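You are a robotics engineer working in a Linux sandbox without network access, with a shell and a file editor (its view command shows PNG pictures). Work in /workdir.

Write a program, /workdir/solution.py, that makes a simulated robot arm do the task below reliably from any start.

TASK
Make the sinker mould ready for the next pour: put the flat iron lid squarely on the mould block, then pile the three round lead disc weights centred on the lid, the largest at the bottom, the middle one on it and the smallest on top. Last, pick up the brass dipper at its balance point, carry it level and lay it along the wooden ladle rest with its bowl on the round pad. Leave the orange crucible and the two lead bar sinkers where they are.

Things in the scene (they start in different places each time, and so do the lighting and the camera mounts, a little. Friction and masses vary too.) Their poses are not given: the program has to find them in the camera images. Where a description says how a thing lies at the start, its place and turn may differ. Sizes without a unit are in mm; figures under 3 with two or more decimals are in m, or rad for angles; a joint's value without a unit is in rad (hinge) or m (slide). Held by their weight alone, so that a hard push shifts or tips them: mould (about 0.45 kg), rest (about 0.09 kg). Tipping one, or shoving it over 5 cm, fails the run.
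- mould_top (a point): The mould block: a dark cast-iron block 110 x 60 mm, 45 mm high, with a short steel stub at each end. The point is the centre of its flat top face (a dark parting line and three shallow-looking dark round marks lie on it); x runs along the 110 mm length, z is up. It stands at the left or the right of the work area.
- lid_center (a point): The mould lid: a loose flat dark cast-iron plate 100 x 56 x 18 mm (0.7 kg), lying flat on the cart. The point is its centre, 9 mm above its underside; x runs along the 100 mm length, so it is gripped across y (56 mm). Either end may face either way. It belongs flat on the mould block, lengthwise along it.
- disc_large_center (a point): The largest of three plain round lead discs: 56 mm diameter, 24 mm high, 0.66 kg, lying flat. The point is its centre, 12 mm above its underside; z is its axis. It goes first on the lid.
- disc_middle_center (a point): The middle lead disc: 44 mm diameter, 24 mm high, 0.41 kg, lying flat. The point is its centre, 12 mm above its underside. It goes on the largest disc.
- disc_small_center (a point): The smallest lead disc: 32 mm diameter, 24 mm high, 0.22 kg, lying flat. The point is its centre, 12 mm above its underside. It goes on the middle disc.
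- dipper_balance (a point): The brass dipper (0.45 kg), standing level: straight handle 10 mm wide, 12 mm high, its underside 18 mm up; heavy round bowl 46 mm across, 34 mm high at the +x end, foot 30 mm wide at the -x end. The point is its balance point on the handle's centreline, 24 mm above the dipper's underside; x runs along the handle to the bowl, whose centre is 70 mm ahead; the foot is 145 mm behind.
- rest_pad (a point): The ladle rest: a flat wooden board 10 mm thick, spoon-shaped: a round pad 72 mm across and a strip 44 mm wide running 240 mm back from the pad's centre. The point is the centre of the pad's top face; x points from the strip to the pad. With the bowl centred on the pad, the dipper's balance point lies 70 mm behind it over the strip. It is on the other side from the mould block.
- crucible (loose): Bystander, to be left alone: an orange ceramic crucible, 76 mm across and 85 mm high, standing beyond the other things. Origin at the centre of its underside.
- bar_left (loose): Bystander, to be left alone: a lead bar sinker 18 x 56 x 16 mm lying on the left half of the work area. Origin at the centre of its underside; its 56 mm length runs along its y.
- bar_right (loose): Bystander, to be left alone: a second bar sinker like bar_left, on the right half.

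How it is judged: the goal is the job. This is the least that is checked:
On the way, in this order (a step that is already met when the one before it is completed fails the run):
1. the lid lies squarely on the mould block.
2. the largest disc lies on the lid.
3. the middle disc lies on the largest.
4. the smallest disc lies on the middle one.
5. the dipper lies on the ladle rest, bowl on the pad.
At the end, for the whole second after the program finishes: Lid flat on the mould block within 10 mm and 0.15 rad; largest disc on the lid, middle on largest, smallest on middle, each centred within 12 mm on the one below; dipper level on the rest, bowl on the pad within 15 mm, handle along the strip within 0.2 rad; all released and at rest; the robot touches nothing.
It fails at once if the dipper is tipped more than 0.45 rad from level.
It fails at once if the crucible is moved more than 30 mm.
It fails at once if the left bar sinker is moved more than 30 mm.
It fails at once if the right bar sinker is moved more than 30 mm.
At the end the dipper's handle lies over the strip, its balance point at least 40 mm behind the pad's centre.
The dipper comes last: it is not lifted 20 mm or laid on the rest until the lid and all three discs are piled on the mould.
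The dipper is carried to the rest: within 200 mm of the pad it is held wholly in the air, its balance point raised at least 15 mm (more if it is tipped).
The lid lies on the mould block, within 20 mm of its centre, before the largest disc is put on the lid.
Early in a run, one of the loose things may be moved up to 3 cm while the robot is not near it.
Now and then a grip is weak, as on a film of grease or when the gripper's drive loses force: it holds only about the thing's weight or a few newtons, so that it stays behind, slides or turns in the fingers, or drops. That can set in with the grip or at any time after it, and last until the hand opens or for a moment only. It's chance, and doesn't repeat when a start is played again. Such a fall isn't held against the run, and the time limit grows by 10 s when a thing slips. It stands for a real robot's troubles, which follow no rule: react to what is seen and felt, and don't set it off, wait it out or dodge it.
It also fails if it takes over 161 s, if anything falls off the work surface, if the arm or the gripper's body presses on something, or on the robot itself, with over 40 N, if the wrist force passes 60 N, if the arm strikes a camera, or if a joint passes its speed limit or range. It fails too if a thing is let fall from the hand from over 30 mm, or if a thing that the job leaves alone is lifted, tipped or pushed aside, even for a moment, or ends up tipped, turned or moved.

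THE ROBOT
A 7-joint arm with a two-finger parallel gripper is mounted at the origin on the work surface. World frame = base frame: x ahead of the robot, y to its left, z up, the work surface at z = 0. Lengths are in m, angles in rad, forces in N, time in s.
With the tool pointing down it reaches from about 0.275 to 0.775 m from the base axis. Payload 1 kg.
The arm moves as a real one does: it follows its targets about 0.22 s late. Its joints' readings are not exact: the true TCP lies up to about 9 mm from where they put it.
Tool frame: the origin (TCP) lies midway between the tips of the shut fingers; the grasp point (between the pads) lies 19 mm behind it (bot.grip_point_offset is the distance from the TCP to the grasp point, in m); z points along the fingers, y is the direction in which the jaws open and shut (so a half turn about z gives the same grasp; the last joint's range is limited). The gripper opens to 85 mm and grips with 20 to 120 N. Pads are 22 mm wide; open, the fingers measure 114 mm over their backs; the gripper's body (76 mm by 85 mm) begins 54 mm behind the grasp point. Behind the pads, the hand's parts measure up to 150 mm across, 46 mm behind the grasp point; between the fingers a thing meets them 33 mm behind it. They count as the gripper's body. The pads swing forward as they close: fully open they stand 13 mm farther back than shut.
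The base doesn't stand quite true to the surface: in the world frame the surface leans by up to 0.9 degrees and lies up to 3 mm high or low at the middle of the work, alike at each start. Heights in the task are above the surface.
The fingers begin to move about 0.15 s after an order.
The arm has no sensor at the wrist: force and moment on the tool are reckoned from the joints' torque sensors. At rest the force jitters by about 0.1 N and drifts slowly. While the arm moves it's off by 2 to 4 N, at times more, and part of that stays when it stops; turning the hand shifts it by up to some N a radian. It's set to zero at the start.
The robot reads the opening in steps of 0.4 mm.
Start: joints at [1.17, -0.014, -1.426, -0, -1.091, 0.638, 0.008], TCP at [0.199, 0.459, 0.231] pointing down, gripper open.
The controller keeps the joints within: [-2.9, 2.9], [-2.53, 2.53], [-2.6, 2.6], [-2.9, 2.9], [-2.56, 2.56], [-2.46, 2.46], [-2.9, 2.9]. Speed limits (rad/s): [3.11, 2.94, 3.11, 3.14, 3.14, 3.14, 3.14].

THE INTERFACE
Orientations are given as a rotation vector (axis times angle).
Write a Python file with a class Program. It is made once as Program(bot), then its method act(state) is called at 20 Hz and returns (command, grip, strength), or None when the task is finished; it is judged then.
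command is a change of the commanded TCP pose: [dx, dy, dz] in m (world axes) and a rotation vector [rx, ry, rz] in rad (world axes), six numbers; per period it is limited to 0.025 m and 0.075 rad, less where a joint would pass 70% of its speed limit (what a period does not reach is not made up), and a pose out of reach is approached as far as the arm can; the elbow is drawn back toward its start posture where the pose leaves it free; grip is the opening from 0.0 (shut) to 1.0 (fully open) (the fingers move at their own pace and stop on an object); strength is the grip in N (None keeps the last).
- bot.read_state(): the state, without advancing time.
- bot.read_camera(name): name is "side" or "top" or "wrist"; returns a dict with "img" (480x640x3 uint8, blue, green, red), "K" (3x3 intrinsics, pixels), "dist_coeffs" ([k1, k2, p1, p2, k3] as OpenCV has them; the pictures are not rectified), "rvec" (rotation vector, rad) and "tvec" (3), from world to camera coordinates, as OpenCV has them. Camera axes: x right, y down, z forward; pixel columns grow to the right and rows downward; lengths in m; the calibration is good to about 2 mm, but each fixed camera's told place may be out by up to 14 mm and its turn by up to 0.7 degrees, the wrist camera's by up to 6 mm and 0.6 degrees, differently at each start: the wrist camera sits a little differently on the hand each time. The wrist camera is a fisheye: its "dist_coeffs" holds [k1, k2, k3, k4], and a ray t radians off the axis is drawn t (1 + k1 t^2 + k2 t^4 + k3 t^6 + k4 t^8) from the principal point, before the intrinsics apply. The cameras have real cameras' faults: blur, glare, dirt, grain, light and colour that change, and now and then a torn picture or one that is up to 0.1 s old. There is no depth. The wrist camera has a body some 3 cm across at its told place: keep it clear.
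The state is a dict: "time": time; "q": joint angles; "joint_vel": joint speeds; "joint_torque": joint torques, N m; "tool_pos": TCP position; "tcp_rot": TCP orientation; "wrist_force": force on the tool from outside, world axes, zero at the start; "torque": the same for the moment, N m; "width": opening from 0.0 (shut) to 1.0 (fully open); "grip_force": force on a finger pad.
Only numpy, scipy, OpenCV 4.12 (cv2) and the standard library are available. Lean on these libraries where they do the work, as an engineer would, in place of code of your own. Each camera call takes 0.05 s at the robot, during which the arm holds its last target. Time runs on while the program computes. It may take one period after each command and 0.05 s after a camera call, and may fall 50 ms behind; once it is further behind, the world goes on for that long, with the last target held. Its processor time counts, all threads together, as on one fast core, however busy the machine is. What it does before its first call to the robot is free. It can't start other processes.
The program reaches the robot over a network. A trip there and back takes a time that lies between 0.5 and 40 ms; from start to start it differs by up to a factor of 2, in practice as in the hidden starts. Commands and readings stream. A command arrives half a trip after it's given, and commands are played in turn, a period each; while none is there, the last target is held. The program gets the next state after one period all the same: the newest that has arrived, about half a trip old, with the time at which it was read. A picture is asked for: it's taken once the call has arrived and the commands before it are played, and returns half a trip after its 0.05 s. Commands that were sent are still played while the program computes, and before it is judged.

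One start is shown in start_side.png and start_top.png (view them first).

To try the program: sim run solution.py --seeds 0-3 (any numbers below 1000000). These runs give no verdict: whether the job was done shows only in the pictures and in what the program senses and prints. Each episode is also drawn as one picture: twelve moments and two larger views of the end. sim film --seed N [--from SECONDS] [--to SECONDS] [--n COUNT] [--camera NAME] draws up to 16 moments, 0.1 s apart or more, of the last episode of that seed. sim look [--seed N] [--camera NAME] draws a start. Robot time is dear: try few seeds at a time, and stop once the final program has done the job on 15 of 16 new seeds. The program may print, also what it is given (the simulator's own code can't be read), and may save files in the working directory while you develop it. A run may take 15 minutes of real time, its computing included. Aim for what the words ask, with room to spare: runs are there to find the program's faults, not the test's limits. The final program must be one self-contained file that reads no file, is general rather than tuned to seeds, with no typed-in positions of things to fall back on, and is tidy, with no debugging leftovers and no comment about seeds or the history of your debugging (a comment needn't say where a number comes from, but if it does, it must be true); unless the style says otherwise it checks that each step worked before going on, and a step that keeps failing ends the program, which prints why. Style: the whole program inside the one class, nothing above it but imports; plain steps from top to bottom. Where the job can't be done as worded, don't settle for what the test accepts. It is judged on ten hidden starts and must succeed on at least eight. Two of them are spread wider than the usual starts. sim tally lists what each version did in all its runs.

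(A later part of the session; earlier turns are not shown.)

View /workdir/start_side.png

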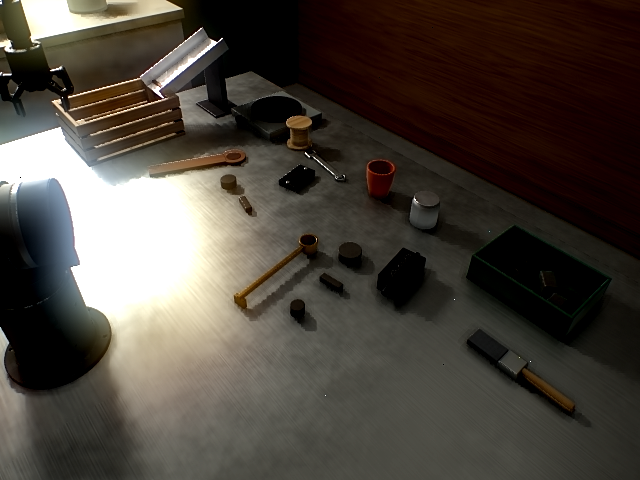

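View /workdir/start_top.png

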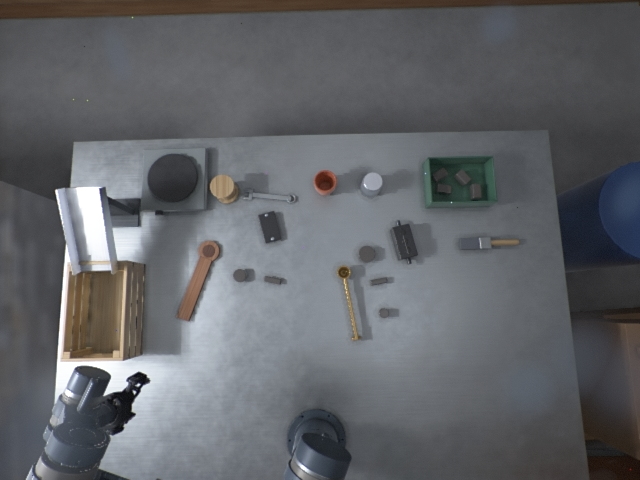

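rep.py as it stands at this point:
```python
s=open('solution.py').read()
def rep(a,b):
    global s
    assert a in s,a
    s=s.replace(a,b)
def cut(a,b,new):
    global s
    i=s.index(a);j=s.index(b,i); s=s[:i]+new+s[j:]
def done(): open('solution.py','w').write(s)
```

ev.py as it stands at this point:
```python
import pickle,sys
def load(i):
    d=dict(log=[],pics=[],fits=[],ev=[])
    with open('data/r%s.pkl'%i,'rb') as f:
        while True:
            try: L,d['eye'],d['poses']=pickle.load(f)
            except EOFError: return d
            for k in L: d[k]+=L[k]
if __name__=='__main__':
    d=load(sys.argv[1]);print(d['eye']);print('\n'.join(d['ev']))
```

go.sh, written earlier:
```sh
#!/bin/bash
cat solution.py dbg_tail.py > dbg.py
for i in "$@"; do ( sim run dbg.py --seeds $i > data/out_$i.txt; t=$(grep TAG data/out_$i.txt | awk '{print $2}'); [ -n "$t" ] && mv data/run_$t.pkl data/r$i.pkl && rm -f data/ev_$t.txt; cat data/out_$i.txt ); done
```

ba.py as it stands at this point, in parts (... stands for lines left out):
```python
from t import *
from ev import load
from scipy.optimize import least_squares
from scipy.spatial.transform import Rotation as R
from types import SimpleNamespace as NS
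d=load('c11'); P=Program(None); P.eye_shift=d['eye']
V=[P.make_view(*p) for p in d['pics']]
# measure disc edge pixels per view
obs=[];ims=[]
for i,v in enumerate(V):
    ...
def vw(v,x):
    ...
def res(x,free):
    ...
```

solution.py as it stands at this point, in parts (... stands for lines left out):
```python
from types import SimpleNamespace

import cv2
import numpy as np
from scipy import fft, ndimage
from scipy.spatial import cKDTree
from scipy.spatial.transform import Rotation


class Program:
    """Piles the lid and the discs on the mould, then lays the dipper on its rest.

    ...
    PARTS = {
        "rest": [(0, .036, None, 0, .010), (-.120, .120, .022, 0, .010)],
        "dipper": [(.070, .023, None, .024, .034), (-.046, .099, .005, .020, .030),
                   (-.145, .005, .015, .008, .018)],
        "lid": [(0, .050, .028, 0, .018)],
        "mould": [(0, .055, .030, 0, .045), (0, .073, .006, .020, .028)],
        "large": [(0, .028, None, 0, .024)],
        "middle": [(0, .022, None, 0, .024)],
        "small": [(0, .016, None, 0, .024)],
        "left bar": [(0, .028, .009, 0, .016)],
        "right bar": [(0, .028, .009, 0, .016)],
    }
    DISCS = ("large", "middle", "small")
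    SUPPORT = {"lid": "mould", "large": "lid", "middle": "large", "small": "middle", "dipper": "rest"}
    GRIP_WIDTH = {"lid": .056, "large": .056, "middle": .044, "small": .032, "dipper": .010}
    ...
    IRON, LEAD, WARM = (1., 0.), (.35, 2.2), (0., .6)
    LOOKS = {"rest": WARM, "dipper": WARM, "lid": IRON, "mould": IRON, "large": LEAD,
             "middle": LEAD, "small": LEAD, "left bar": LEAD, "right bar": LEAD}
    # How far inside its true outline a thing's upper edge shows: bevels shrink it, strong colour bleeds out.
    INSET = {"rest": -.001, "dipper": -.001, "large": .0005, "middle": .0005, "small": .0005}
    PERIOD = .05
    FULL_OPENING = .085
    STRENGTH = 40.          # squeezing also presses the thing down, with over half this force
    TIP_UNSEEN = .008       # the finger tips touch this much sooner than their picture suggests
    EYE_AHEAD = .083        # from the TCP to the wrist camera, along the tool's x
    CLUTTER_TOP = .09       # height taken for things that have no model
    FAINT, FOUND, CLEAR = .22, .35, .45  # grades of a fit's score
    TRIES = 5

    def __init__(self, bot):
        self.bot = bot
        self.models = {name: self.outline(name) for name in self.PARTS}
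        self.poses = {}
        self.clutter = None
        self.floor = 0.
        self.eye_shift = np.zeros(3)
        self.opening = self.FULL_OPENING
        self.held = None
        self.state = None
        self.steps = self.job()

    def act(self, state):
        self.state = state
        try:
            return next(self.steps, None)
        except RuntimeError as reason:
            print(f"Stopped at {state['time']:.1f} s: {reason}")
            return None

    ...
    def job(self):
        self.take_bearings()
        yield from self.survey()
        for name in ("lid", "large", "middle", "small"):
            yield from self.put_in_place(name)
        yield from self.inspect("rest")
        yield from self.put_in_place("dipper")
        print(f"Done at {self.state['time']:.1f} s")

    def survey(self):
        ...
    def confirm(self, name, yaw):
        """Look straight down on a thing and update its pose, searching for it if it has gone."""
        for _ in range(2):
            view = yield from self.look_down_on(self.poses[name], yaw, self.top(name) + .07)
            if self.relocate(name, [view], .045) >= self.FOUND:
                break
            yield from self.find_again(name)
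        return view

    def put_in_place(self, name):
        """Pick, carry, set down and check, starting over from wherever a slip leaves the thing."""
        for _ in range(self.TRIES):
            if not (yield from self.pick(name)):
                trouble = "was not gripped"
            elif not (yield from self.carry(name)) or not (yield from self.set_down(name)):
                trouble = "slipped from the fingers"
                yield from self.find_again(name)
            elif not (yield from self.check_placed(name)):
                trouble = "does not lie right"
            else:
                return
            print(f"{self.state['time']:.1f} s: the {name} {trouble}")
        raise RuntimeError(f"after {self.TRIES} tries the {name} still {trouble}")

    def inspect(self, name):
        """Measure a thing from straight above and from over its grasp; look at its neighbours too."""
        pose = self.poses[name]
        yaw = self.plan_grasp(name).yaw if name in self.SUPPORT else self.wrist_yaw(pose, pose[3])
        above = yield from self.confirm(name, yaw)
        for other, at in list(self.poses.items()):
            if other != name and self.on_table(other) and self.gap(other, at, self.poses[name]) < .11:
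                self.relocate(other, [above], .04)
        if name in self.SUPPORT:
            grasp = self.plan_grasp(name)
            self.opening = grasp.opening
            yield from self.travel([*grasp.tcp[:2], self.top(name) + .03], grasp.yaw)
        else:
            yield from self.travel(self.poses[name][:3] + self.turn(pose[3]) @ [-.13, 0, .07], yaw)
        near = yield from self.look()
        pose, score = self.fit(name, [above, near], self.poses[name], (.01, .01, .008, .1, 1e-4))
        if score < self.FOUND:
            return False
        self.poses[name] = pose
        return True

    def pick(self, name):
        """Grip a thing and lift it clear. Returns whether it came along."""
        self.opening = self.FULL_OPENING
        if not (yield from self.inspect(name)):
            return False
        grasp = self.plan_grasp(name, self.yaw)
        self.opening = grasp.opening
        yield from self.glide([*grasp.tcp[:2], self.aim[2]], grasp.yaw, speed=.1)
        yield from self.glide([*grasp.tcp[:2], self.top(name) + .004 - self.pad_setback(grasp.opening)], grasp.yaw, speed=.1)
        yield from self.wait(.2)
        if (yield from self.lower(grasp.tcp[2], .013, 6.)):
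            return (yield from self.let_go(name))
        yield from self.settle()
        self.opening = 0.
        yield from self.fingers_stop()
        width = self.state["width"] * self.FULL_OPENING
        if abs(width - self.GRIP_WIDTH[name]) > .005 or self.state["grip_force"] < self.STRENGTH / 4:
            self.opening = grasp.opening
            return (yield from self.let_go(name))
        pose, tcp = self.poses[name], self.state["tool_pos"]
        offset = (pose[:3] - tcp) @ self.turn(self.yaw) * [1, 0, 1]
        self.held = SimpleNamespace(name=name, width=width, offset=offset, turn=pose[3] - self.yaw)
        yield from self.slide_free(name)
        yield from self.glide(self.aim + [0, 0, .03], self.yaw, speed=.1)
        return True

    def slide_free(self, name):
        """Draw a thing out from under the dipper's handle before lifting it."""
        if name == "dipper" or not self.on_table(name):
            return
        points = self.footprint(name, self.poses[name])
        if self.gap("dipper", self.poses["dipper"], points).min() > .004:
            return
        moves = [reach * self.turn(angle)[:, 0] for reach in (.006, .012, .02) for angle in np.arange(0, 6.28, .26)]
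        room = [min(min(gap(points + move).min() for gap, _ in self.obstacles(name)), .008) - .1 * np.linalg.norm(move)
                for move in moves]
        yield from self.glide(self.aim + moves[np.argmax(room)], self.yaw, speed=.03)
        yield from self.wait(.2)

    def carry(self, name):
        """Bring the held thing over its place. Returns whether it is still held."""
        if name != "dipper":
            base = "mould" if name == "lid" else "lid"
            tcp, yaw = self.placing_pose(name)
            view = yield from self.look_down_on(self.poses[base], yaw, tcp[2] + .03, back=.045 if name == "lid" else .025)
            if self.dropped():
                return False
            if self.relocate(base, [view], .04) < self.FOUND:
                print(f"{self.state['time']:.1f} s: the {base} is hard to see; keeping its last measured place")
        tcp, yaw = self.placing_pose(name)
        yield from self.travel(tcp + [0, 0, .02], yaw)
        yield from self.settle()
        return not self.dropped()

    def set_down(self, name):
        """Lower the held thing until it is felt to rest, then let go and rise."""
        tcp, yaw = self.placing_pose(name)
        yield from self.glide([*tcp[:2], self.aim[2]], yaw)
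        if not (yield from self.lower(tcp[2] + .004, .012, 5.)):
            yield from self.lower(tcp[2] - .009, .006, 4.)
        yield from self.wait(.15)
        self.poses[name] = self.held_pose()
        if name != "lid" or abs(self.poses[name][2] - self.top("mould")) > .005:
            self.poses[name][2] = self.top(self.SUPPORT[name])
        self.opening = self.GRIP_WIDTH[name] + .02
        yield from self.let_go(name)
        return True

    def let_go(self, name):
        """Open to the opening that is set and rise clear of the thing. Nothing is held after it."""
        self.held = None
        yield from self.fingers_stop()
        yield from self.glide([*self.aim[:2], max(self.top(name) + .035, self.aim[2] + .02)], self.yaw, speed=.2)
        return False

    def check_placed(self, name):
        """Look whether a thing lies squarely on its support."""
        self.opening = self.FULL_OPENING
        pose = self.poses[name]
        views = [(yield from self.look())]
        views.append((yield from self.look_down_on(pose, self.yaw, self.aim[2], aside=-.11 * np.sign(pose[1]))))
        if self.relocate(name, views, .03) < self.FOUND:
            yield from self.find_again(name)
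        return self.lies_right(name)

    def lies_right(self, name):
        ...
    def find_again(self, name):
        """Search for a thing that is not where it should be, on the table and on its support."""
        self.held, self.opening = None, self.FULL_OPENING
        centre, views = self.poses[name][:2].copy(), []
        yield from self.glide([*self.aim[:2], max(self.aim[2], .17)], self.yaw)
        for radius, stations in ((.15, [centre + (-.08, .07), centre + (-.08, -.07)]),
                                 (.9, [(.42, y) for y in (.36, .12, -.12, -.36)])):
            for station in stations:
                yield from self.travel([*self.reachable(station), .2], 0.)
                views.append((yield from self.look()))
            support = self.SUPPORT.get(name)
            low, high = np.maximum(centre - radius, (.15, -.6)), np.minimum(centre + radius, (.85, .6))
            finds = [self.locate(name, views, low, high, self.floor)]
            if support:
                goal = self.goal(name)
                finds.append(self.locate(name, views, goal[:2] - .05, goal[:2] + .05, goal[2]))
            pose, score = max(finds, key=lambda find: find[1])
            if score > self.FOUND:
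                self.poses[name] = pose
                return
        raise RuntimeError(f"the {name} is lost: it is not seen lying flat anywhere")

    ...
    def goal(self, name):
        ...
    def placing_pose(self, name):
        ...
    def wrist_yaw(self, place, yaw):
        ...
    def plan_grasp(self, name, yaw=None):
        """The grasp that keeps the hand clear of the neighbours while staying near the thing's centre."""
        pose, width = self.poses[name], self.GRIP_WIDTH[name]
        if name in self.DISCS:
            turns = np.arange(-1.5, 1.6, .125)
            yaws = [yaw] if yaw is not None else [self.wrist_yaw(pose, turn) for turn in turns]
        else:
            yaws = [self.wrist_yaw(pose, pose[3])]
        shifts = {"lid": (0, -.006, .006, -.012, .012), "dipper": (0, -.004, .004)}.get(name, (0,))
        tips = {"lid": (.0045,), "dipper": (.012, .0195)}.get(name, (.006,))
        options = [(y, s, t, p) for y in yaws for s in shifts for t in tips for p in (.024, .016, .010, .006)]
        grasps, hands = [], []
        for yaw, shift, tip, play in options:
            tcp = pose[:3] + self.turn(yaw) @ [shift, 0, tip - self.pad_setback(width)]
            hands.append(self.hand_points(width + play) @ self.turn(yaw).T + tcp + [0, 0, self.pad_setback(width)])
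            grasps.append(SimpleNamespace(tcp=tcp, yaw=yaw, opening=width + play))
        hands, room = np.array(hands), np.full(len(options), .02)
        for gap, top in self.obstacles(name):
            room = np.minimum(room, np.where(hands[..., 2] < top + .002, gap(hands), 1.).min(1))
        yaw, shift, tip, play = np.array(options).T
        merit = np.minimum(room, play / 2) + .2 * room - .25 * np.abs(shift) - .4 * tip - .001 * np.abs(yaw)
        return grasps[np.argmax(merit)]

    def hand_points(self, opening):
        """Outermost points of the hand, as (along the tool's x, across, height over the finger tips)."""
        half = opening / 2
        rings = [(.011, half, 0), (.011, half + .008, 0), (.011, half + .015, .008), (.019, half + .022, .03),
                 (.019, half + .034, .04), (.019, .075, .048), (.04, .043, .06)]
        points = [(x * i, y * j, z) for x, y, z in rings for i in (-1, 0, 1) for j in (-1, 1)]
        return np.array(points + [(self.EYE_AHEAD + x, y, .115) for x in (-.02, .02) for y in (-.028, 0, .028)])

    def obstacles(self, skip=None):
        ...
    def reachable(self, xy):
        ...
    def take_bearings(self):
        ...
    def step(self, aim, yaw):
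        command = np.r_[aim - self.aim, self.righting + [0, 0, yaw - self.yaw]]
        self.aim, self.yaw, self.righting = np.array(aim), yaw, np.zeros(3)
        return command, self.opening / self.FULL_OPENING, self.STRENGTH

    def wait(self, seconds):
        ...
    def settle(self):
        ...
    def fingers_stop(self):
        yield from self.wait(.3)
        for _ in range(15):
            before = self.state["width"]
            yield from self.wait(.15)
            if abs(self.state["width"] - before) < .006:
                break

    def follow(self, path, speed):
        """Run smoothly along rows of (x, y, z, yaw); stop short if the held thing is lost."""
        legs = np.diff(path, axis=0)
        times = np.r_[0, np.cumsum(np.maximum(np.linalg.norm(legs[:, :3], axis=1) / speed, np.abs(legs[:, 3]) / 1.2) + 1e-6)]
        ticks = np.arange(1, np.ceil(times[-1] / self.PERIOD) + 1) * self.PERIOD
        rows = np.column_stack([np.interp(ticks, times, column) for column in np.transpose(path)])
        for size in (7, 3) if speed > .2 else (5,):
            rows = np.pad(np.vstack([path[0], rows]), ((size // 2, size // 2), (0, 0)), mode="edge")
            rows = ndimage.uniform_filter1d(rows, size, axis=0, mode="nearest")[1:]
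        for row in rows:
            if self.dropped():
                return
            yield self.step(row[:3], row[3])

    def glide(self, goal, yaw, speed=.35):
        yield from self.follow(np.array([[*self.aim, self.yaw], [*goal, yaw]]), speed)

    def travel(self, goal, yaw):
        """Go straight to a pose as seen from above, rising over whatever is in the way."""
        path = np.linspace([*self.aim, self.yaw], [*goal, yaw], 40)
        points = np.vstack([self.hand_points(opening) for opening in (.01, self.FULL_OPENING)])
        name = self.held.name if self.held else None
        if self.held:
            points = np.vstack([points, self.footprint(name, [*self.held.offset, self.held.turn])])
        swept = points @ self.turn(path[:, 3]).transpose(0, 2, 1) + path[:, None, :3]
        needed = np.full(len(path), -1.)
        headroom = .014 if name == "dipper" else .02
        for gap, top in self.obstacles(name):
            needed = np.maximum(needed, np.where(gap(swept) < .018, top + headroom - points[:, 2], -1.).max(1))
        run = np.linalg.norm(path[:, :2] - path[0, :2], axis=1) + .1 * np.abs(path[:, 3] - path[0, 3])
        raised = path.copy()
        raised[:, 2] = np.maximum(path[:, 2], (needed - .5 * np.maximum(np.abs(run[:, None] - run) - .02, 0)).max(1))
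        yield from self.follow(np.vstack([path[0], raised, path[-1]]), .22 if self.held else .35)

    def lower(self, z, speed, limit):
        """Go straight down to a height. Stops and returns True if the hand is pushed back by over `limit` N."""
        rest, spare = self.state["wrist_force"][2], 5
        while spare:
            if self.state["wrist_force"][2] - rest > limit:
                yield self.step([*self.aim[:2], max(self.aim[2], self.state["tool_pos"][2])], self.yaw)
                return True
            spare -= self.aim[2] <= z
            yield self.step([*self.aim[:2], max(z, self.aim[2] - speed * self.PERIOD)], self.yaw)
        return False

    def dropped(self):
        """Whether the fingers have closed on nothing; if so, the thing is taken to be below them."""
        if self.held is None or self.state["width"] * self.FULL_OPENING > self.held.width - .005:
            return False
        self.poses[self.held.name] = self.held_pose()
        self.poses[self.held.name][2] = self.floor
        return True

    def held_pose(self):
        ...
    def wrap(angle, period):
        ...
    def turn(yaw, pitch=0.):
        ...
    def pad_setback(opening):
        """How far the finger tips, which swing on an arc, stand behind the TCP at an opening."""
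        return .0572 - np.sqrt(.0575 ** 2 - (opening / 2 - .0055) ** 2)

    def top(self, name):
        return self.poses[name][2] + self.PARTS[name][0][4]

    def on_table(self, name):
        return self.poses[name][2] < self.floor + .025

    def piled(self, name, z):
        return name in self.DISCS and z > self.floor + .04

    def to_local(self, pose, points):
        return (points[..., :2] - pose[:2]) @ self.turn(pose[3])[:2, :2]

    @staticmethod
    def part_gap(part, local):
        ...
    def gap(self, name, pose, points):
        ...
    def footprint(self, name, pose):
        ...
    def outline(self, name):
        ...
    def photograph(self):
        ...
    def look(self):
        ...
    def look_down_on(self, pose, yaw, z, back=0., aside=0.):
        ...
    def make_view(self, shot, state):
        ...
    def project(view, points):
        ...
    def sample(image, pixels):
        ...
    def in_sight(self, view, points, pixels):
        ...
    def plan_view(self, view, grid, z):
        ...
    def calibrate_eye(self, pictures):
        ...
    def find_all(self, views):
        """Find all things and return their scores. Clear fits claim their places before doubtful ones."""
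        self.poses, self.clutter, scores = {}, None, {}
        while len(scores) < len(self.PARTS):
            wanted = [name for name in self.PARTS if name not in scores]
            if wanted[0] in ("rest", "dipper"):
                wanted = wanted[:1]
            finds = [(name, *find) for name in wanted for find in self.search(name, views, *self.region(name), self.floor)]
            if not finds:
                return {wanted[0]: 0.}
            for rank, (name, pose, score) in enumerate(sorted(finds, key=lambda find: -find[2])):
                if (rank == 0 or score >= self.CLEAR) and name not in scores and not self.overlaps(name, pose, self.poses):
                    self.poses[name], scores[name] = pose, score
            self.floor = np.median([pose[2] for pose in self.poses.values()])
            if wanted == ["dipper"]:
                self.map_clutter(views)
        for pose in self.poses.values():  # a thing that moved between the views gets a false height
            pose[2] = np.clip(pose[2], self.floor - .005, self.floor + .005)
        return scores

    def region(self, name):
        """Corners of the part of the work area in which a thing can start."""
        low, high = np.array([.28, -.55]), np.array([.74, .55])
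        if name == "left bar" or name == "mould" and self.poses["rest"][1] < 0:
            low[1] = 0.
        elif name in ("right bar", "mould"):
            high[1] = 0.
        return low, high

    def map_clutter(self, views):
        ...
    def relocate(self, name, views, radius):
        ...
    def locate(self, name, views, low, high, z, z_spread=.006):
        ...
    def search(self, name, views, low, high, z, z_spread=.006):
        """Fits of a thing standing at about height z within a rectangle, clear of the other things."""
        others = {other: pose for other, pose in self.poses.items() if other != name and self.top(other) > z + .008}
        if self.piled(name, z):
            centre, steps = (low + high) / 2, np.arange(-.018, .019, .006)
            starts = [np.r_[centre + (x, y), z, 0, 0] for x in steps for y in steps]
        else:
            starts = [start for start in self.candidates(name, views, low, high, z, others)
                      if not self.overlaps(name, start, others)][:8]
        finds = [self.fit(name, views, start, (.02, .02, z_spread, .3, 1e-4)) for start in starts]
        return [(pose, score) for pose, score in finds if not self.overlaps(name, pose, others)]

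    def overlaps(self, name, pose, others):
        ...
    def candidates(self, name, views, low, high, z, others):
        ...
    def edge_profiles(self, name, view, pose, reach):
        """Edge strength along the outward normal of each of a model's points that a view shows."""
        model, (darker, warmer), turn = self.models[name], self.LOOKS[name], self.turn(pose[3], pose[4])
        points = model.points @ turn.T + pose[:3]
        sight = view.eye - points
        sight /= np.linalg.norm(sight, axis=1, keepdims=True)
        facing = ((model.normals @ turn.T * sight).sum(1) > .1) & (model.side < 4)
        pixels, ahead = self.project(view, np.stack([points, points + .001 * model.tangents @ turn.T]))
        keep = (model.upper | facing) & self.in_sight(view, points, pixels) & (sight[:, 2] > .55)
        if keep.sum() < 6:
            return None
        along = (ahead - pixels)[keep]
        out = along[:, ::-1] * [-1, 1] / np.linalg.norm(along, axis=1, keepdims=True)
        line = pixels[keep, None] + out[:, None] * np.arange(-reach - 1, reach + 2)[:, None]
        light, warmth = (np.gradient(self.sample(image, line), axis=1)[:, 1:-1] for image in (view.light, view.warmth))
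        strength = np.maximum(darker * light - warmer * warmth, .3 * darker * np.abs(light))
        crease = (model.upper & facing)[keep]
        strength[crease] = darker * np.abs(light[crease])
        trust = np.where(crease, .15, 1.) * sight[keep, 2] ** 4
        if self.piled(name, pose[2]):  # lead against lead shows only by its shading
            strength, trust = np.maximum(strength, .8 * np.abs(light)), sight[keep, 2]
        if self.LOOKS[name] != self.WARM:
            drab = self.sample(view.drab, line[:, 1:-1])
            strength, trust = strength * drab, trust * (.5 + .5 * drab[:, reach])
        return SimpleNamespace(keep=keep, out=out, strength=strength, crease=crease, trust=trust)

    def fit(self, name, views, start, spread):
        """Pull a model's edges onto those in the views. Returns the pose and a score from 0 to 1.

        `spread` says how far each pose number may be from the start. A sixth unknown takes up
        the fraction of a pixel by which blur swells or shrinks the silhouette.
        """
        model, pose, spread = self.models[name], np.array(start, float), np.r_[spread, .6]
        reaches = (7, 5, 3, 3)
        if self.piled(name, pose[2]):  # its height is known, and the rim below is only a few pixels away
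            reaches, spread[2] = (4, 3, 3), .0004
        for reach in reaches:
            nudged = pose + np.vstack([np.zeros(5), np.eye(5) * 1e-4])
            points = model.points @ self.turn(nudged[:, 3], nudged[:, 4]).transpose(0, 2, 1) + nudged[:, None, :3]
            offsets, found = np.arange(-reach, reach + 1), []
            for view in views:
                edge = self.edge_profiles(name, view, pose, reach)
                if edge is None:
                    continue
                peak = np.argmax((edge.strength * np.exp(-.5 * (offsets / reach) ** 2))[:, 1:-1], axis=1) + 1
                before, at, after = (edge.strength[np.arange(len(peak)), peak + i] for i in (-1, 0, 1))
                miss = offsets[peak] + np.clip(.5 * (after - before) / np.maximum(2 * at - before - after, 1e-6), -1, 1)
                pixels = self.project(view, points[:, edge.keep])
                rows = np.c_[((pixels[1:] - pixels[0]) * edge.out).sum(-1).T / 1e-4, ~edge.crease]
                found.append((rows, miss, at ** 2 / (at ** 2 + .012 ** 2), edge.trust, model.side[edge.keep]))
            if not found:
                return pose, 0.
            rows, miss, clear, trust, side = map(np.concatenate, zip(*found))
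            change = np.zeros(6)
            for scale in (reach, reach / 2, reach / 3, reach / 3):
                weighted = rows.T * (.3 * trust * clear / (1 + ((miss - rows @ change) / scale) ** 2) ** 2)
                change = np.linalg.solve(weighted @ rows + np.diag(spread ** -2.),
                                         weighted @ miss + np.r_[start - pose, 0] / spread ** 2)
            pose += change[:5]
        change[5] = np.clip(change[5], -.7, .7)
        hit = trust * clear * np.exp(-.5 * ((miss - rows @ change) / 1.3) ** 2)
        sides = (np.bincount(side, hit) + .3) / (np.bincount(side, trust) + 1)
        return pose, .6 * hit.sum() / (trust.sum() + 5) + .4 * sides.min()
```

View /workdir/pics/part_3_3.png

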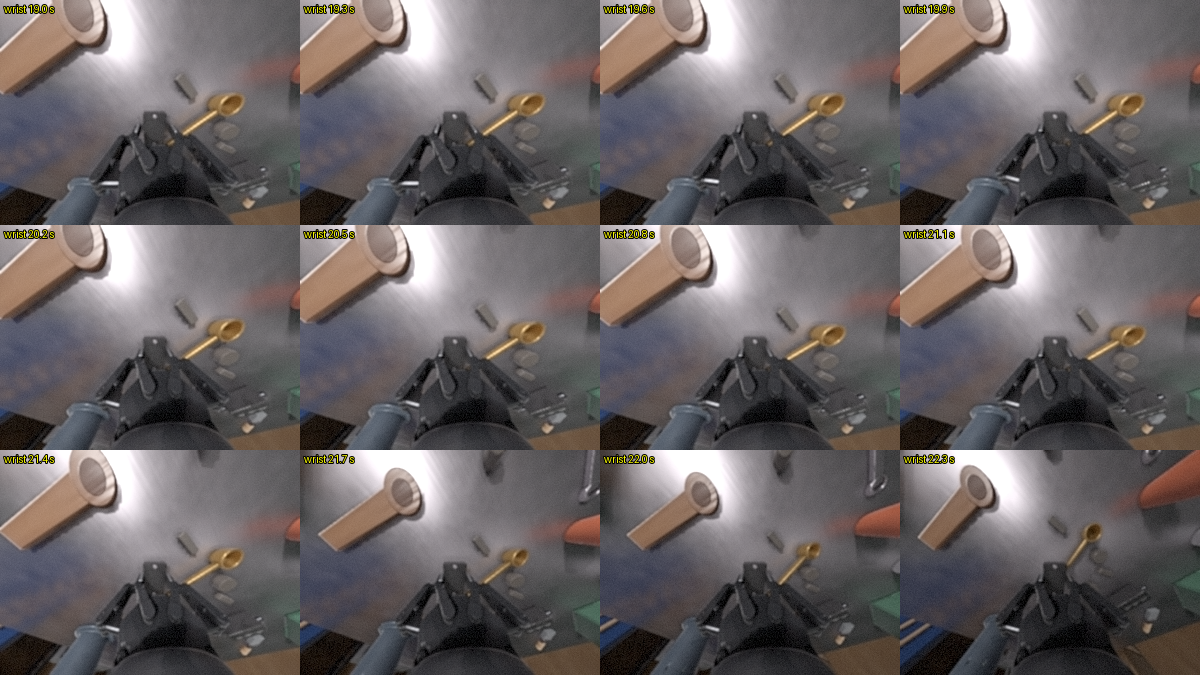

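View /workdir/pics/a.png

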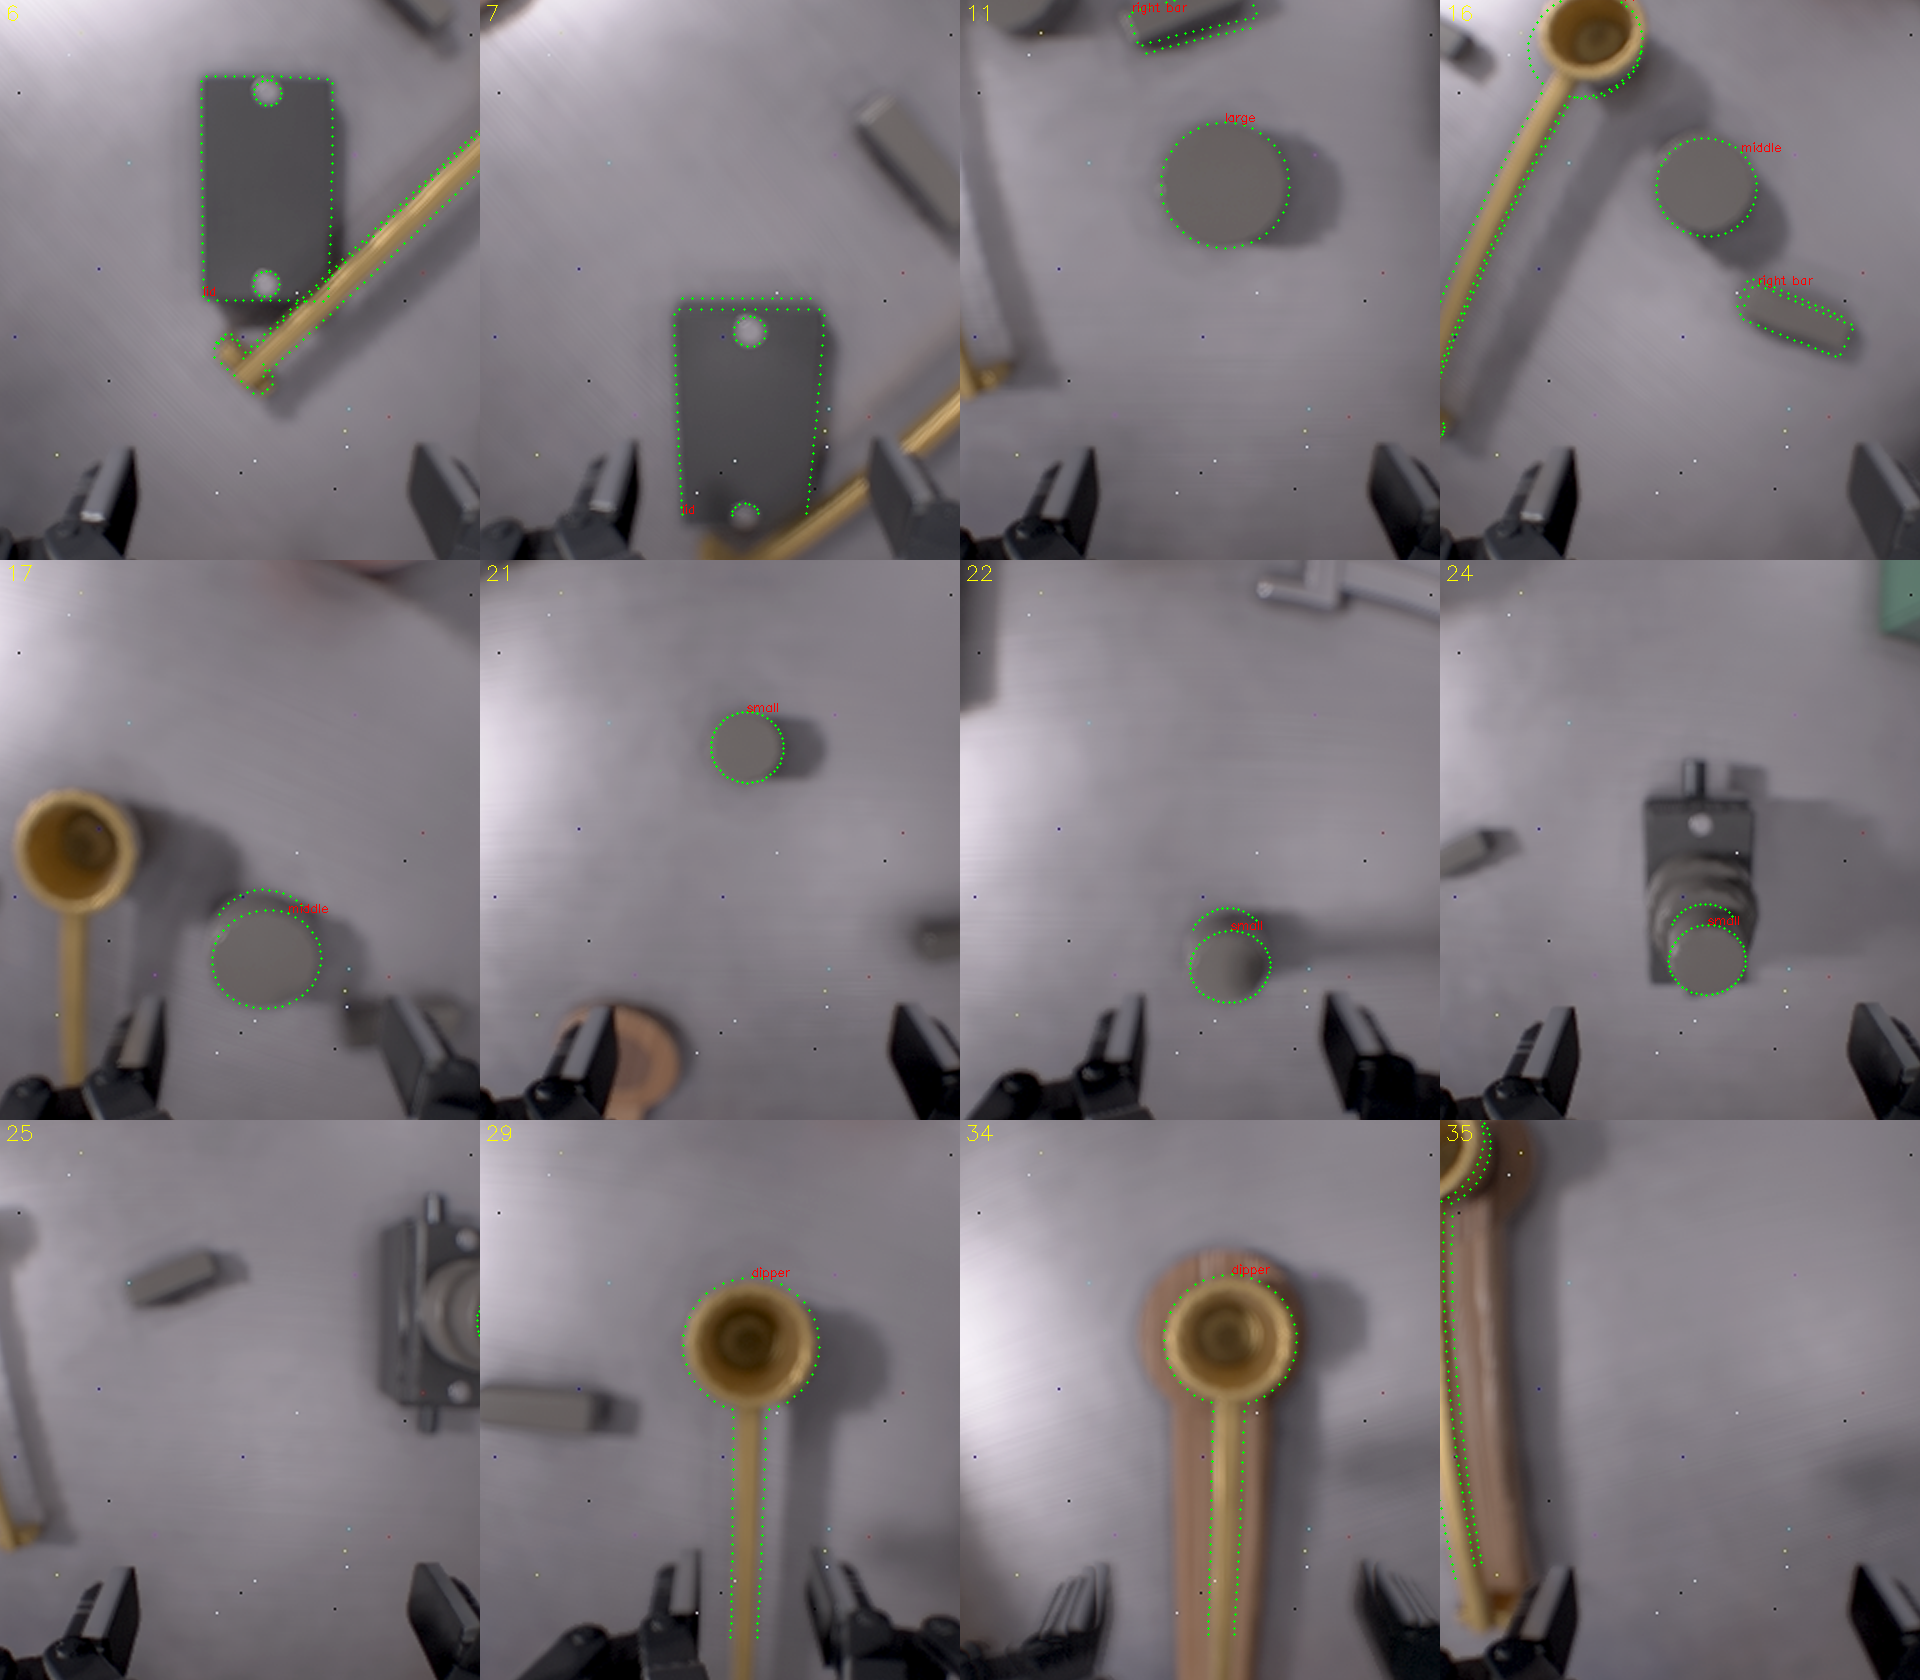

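```bash
cd /workdir; for t in "17 19.6" "21 21.5" "21.8 22.1" "22.4 23.5"; do set -- $t; sim film --seed 3 --from $1 --to $2 --n 2 --camera side; done; python3 -c "
import cv2,numpy as np
ims=[]
for i in range(4,8):
  im=cv2.imread('pics/part_%d_3.png'%i)
  ims+=[cv2.resize(im[170:300,x+190:x+330],None,fx=3.5,fy=3.5,interpolation=cv2.INTER_CUBIC) for x in (0,600)]
cv2.imwrite('pics/a.png',np.vstack([np.hstack(ims[:4]),np.hstack(ims[4:])]))"
```

View /workdir/pics/a.png

```text
picture: /workdir/pics/part_4_3.png
picture: /workdir/pics/part_5_3.png
picture: /workdir/pics/part_6_3.png
picture: /workdir/pics/part_7_3.png
```

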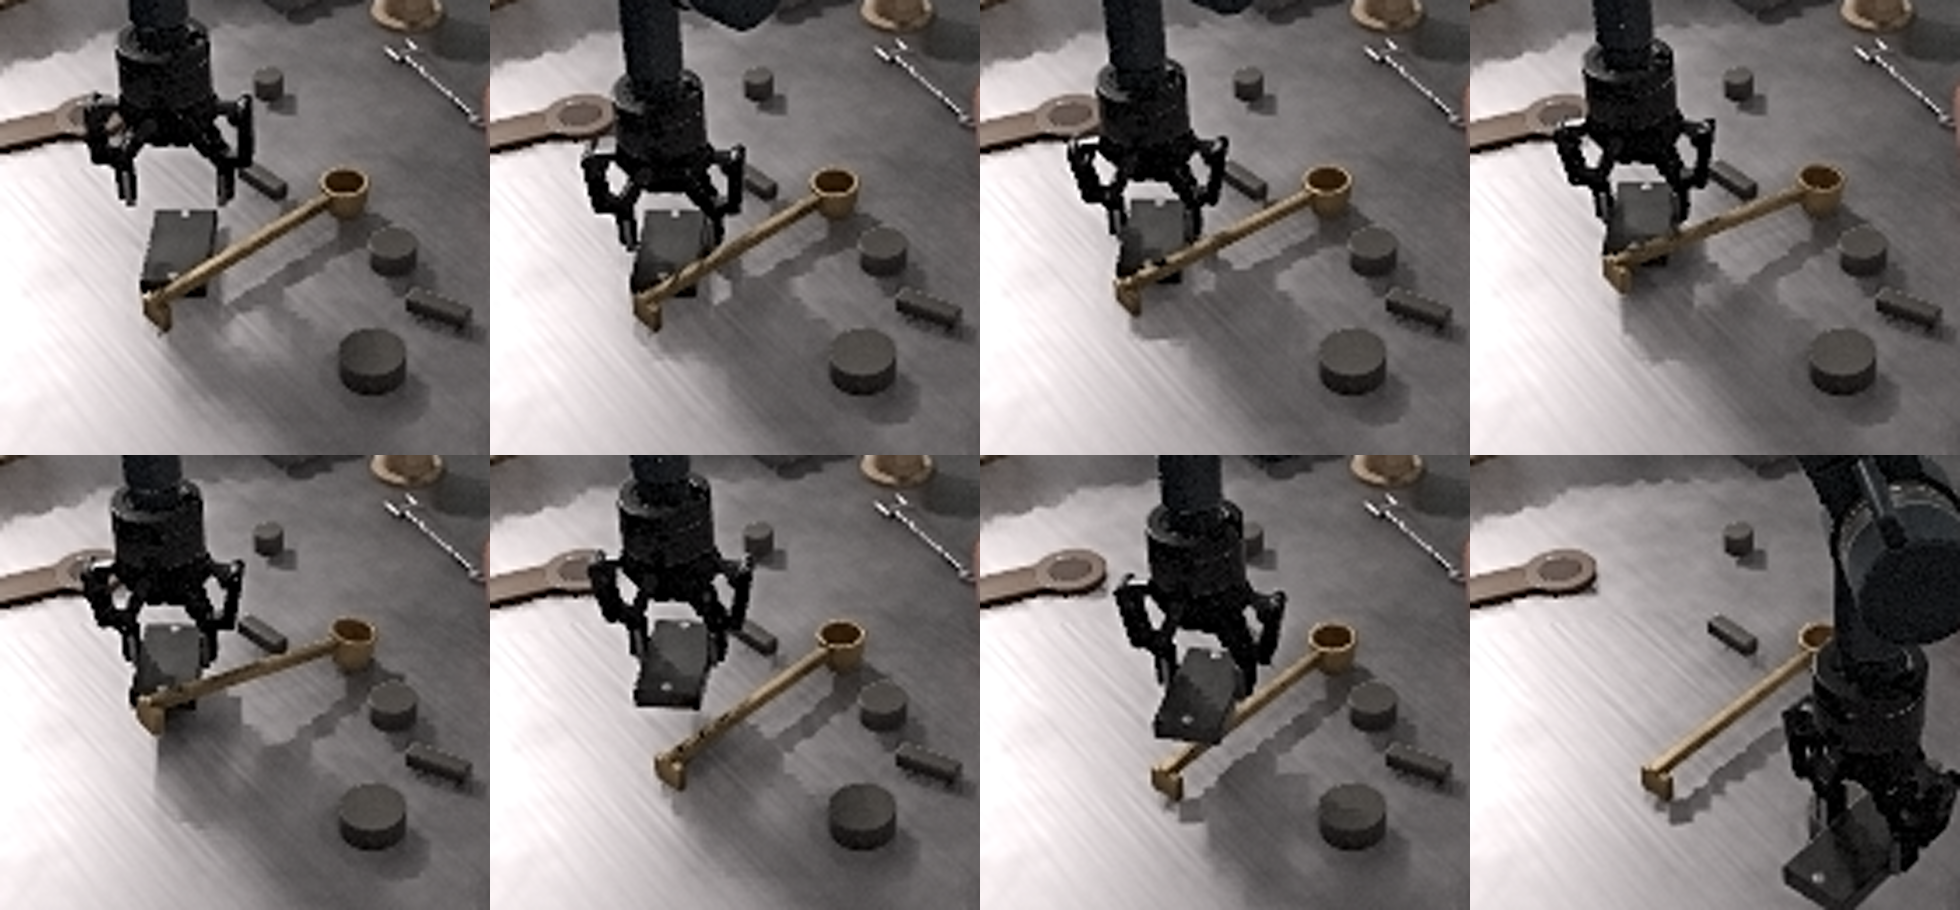

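```bash
cd /workdir; python3 - <<'E'
from rep import *
cut('    def put_in_place(','    def inspect(','''    def put_in_place(self, name):
        """Pick, carry, set down and check, starting over from wherever a slip leaves the thing."""
        for _ in range(self.TRIES):
            if not (yield from self.pick(name)):
                self.report(f"the {name} was not gripped")
                continue
            if not ((yield from self.carry(name)) and (yield from self.set_down(name))):
                self.report(f"the {name} slipped from the fingers")
                yield from self.find_again(name)
                if not self.lies_right(name):
                    continue
            if (yield from self.check_placed(name)):
                return
            self.report(f"the {name} does not lie right")
        raise RuntimeError(f"the {name} is not in place after {self.TRIES} tries")

''')
rep('''        print(f"Done at {self.state['time']:.1f} s")
''','''        self.report("done")

    def report(self, text):
        print(f"{self.state['time']:.1f} s: {text}")
''')
rep('''print(f"Stopped at {state['time']:.1f} s: {reason}")''','''self.report(f"stopped, because {reason}")''')
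rep('''print(f"{self.state['time']:.1f} s: the {base} is hard to see; keeping its last measured place")''','''self.report(f"the {base} is hard to see, so its last measured place is used")''')
rep('''        self.poses[name] = pose
        return True

    def pick''','''        if self.height(pose) < .008 and not self.lies_right(name):
            pose[2] += np.clip(self.height(pose), -.002, .003) - self.height(pose)
        self.poses[name] = pose
        return True

    def pick''')
rep(" and not self.lies_right(name):\n            pose[2] +=",":\n            pose[2] +=")
cut('    def pick(','    def carry(','''    def pick(self, name):
        """Measure a thing, grip it and lift it clear. Returns whether it was gripped."""
        if not (yield from self.inspect(name)):
            return False
        if name == "lid" and self.lid_room(self.poses["dipper"]) < .002:
            yield from self.ease_dipper_aside()
            if not (yield from self.inspect(name)) or self.lid_room(self.poses["dipper"]) < 0:
                return False
        if not (yield from self.grip(name)):
            return False
        yield from self.glide(self.aim + [0, 0, .027], self.yaw, speed=.05)
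        return True

    def grip(self, name):
        """From above a measured thing: go down, close softly, take its weight and grip firmly."""
        grasp = self.plan_grasp(name, self.yaw)
        self.opening, self.strength = grasp.opening, self.SOFT
        yield from self.glide([*grasp.tcp[:2], self.aim[2]], grasp.yaw, speed=.1)
        yield from self.glide([*grasp.tcp[:2], self.top(name) + .004 - self.pad_setback(grasp.opening)], grasp.yaw, speed=.08)
        yield from self.wait(.2)
        if (yield from self.lower(grasp.tcp[2], .013, 6.)):
            yield from self.let_go(name, grasp.opening)
            return False
        self.opening = 0.
        yield from self.fingers_stop()
        width = self.state["width"] * self.FULL_OPENING
        if abs(width - self.GRIP_WIDTH[name]) > .004 or self.state["grip_force"] < self.SOFT / 2:
            yield from self.let_go(name, grasp.opening)
            return False
        pose = self.poses[name]
        offset = (pose[:3] - self.state["tool_pos"]) @ self.turn(self.yaw) * [1, 0, 1]
        self.held = SimpleNamespace(name=name, width=width, offset=offset, turn=pose[3] - self.yaw)
        yield from self.glide(self.aim + [0, 0, .004], self.yaw, speed=.02)
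        self.strength = self.FIRM
        return True

    def ease_dipper_aside(self):
        """Shift the dipper, barely off the table, so that the lid can be taken without catching it."""
        self.report("the dipper is in the way of the lid")
        if not (yield from self.inspect("dipper")):
            return
        shift, twist = self.plan_shift()
        if (yield from self.grip("dipper")):
            yield from self.glide(self.aim + shift, self.yaw + twist, speed=.03)
            yield from self.settle()
            yield from self.lower(self.aim[2] - .004, .006, 4.)
            self.poses["dipper"][[0, 1, 3]] = self.held_pose()[[0, 1, 3]]
            yield from self.let_go("dipper", self.GRIP_WIDTH["dipper"] + .008)

''')
cut('''        yield from self.wait(.15)
        self.poses[name] = self.held_pose()''','    def check_placed','''        if self.dropped():
            return False
        self.poses[name] = self.held_pose()
        if name != "lid" or abs(self.poses[name][2] - self.top("mould")) > .005:
            self.poses[name][2] = self.top(self.SUPPORT[name])
        yield from self.let_go(name, self.GRIP_WIDTH[name] + .02)
        return True

    def let_go(self, name, opening):
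        """Open the fingers and rise clear of a thing."""
        self.held, self.opening = None, opening
        yield from self.fingers_stop()
        yield from self.glide([*self.aim[:2], max(self.top(name) + .035, self.aim[2] + .02)], self.yaw, speed=.1)

''')
rep('''        self.opening = self.FULL_OPENING
        pose = self.poses[name]
        views = [(yield from self.look())]
''','''        pose = self.poses[name]
        if np.linalg.norm(self.aim[:2] - pose[:2]) > .02:
            yield from self.travel([*pose[:2], self.top(name) + .035], self.wrist_yaw(pose, self.goal(name)[3]))
        views = [(yield from self.look())]
        self.opening = self.FULL_OPENING
''')
rep('''        """Look straight down on a thing and update its pose, searching for it if it has gone."""
''','''        """Look straight down on a thing and update its pose, searching for it if it has gone."""
        self.opening = self.FULL_OPENING
''')
rep("    STRENGTH = 40.          # squeezing also presses the thing down, with over half this force\n","    SOFT, FIRM = 20., 45.   # grips: squeezing a thing that stands also presses it down\n")
rep("self.FULL_OPENING, self.STRENGTH","self.FULL_OPENING, self.strength")
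rep("        self.held = None\n        self.state = None","        self.strength = self.SOFT\n        self.held = None\n        self.state = None")
rep("        while spare:\n","        while spare and not self.dropped():\n")
rep("headroom = .014 if","headroom = .017 if")
rep('''    def hand_points(''','''    def lid_room(self, dipper):
        """How far a dipper in this pose keeps from the lid and from the fingers that take the lid."""
        lid = self.poses["lid"]
        if not self.on_table("lid"):
            return 1.
        fingers = self.hand_points(self.GRIP_WIDTH["lid"] + .008)
        fingers = fingers[fingers[:, 2] < .03] @ self.turn(lid[3]).T + lid[:3]
        return min(self.gap("dipper", dipper, self.footprint("lid", lid)).min(),
                   max(self.gap("dipper", dipper, fingers + self.turn(lid[3]) @ [x, 0, 0]).min() for x in (-.012, 0, .012)))

    def plan_shift(self):
        """A small move and twist of the dipper that frees the lid and comes no nearer to anything close."""
        pose, best = self.poses["dipper"], (-np.inf, np.zeros(3), 0.)
        obstacles = list(self.obstacles("dipper"))
        before = np.array([gap(self.footprint("dipper", pose)).min() for gap, _ in obstacles])
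        for along, across, twist in product((0, -.015, .015), np.arange(-.03, .031, .0075), (0, -.08, .08, -.16, .16)):
            change = np.r_[self.turn(pose[3]) @ [along, across, 0], twist, 0]
            prints = np.array([self.footprint("dipper", pose + share * change) for share in (.5, 1.)])
            after = np.array([gap(prints).min() for gap, _ in obstacles])
            crowding = np.maximum(np.minimum(before - .001, .008) - after, 0).sum()
            merit = min(self.lid_room(pose + change), .01) - 3 * crowding - .05 * np.hypot(along, across) - .005 * abs(twist)
            if merit > best[0]:
                best = merit, change[:3], twist
        return best[1:]

    def hand_points(''')
rep("from types import","from itertools import product\nfrom types import")
rep("[(y, s, t, p) for y in yaws for s in shifts for t in tips for p in (.024, .016, .010, .006)]","list(product(yaws, shifts, tips, (.024, .016, .010, .006)))")
# table plane
rep("        self.floor = 0.\n","        self.floor = 0.\n        self.slope = np.zeros(2)\n")
cut("        for pose in self.poses.values():  # a","        return scores",'''        self.fit_table()
''')
rep('''    def region(''','''    def fit_table(self):
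        """Fit a plane to the heights at which the things were found, and stand them on it."""
        places = np.array([pose[:3] for pose in self.poses.values()])
        rows = np.c_[np.ones(len(places)), places[:, :2] - self.MIDDLE]
        plane = least_squares(lambda p: np.r_[rows @ p - places[:, 2], .1 * p[1:]], np.zeros(3), loss="soft_l1", f_scale=.002).x
        self.floor, self.slope = plane[0], plane[1:]
        for pose in self.poses.values():
            pose[2] -= self.height(pose)

    def region(''')
rep("from scipy.spatial import","from scipy.optimize import least_squares\nfrom scipy.spatial import")
rep("    PERIOD =","    MIDDLE = (.5, 0.)       # of the work area\n    PERIOD =")
rep('''    def on_table(self, name):
        return self.poses[name][2] < self.floor + .025
''','''    def height(self, pose):
        return pose[2] - self.floor - self.slope @ (pose[:2] - self.MIDDLE)

    def on_table(self, name):
        return self.height(self.poses[name]) < .025
''')
rep("self.piled(name, pose[2])","self.piled(name, pose)")
rep("self.piled(name, z):","self.piled(name, np.r_[(low + high) / 2, z]):")
rep('''def piled(self, name, z):
        return name in self.DISCS and z > self.floor + .04''','''def piled(self, name, pose):
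        return name in self.DISCS and self.height(pose) > .04''')
rep("        self.poses[self.held.name] = self.held_pose()\n        self.poses[self.held.name][2] = self.floor\n","        pose = self.poses[self.held.name] = self.held_pose()\n        pose[2] -= self.height(pose)\n")
rep("views, low, high, self.floor)]\n            if support","views, low, high, self.poses[name][2] - self.height(self.poses[name]))]\n            if support")
rep("        for _ in range(self.TRIES):\n            if not (yield from self.pick","        for _ in range(self.TRIES):\n            if not (yield from self.pick")
done()
E
grep -n "self.floor" solution.py; ./go.sh 3 14 2>&1 | cut -c1-200; python3 ev.py 3 | sed -n 12,50p
```

```text
57:        self.floor = 0.
368:            yield (lambda points: self.clutter.query(points[..., :2])[0]), self.floor + self.CLUTTER_TOP
483:        return pose[2] - self.floor - self.slope @ (pose[:2] - self.MIDDLE)
632:            finds = [(name, *find) for name in wanted for find in self.search(name, views, *self.region(name), self.floor)]
638:            self.floor = np.median([pose[2] for pose in self.poses.values()])
649:        self.floor, self.slope = plane[0], plane[1:]
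667:            pixels, trust = self.plan_view(view, grid, self.floor + .05)
seed 3: ran (152.02 s, 3.54 s of it while the program computed)
  peaks (forces smoothed over 0.04 s; joint_speed as a share of its limit): {'wrist_N': 27.59, 'joint_speed': 0.45}
  printed:
    TAG 66503c
    17.3 s: the dipper is in the way of the lid
    128.8 s: the dipper slipped from the fingers
    150.7 s: done
seed 3 drawn, picture: /workdir/pics/film_16_3.png
1 run
seed 14: ran (114.88 s, 1.73 s of it while the program computed)
  peaks (forces smoothed over 0.04 s; joint_speed as a share of its limit): {'wrist_N': 29.49, 'joint_speed': 0.56}
  printed:
    TAG 76e022
    113.6 s: done
seed 14 drawn, picture: /workdir/pics/film_17_14.png
1 run
13.70 fit lid [5] [0.4437 0.0692 0.0034 0.8751] d [ 0.0006  0.0011 -0.0006  0.0066] 0.52
13.70 locate lid [5] [0.4437 0.0692 0.0034 0.875 ] 0.52 [0.17, 0.16, 0.1]
13.70 grasp lid [0.4514 0.0784 0.0036] 0.88 0.072
15.66 fit lid [6] [0.4431 0.068  0.0026 0.8756] d [-0.0006 -0.0012 -0.0008  0.0005] 0.51
15.66 locate lid [6] [0.4431 0.068  0.0026 0.8755] 0.52 [0.15, 0.13, 0.11]
15.66 fit dipper [6] [0.5271 0.0252 0.0022 0.0939] d [-0.0003 -0.0005 -0.0007  0.0047] 0.58
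15.66 grasp lid [0.4508 0.0772 0.0028] 0.88 0.072
17.31 fit lid [6, 7] [0.443  0.068  0.0021 0.8775] d [-0.0001 -0.     -0.0005  0.002 ] 0.49
17.31 grasp dipper [0.5271 0.0252 0.0145] 0.09 0.034
19.11 fit dipper [8] [0.5304 0.0262 0.0019 0.0905] d [ 0.0034  0.0011 -0.0003 -0.0034] 0.56
19.11 fit middle [8] [ 0.5866 -0.0535  0.0019 -0.0002] d [ 0.0011 -0.0001  0.0001  0.    ] 0.5
19.11 locate middle [8] [ 0.5866 -0.0535  0.0019  0.    ] 0.5 []
19.11 fit left bar [8] [ 0.5588  0.1061  0.0036 -1.4684] d [-0.0008  0.0001  0.0003  0.011 ] 0.55
19.11 fit lid [8] [0.442  0.0689 0.002  0.8806] d [-0.0011  0.001  -0.0001  0.003 ] 0.44
19.11 locate lid [8] [0.4419 0.0688 0.0019 0.881 ] 0.44 [0.14]
19.11 grasp dipper [0.5304 0.0262 0.0142] 0.09 0.034
20.82 fit dipper [8, 9] [0.5296 0.0261 0.0027 0.091 ] d [-0.0008 -0.0002  0.0008  0.0005] 0.59
20.82 grasp dipper [0.5296 0.0261 0.015 ] 0.09 0.034
24.12 lower to 0.0150 False [0.5296 0.0261 0.0151] [ 0.9 -1.3 -0.6]
24.73 fingers 9.4 mm 23.7 N [-0.4 -1.9  4.8]
27.38 lower to 0.0150 False [0.5325 0.0035 0.0165] [-0.2 -2.1 -6.8]
27.82 fingers 18.1 mm 0.0 N [-0.5 -2.8 -3.1]
28.62 grasp lid [0.442  0.0689 0.0022] 0.88 0.08
30.52 fit lid [10] [0.4431 0.0681 0.0018 0.8759] d [ 0.0011 -0.0008 -0.0002 -0.0047] 0.45
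30.52 locate lid [10] [0.4431 0.0681 0.0018 0.8757] 0.45 [0.15, 0.14, 0.14]
30.52 fit dipper [10] [0.5303 0.0018 0.0019 0.0922] d [-0.002  -0.0017 -0.0008  0.0012] 0.6
30.52 fit left bar [10] [ 0.559   0.1064  0.0037 -1.4999] d [ 0.0002  0.0003  0.0001 -0.0315] 0.59
30.52 grasp lid [0.4431 0.0681 0.002 ] 0.88 0.08
32.14 fit lid [10, 11] [0.443  0.068  0.0022 0.8797] d [-0.     -0.0001  0.0004  0.0039] 0.44
32.14 grasp lid [0.443  0.068  0.0024] 0.88 0.08
34.39 lower to 0.0024 False [0.4429 0.068  0.0026] [ 0.6  0.2 -1.6]
34.99 fingers 55.5 mm 22.6 N [-0.6 -1.2 13.2]
39.10 fit mould [12] [ 0.5643 -0.2907 -0.0009  0.0645] d [ 0.0008 -0.0003 -0.0009 -0.0083] 0.5
39.10 locate mould [12] [ 0.5643 -0.2907 -0.0009  0.0641] 0.51 [0.18, 0.17, 0.16]
42.86 lower to 0.0485 False [ 0.5643 -0.2911  0.0487] [ -0.   -2.1 -10.2]
43.76 lower to 0.0355 True [ 0.5645 -0.2912  0.0449] [-1.1 -1.6 -2.8]
44.36 fingers 75.8 mm 0.0 N [-1.  -2.4 -1.7]
47.41 fit lid [13, 14] [ 0.5659 -0.2911  0.0458  0.0621] d [ 0.0017  0.0001  0.0013 -0.0024] 0.51
47.41 locate lid [13, 14] [ 0.566  -0.2911  0.0459  0.0622] 0.51 [0.27, 0.24, 0.17]
```

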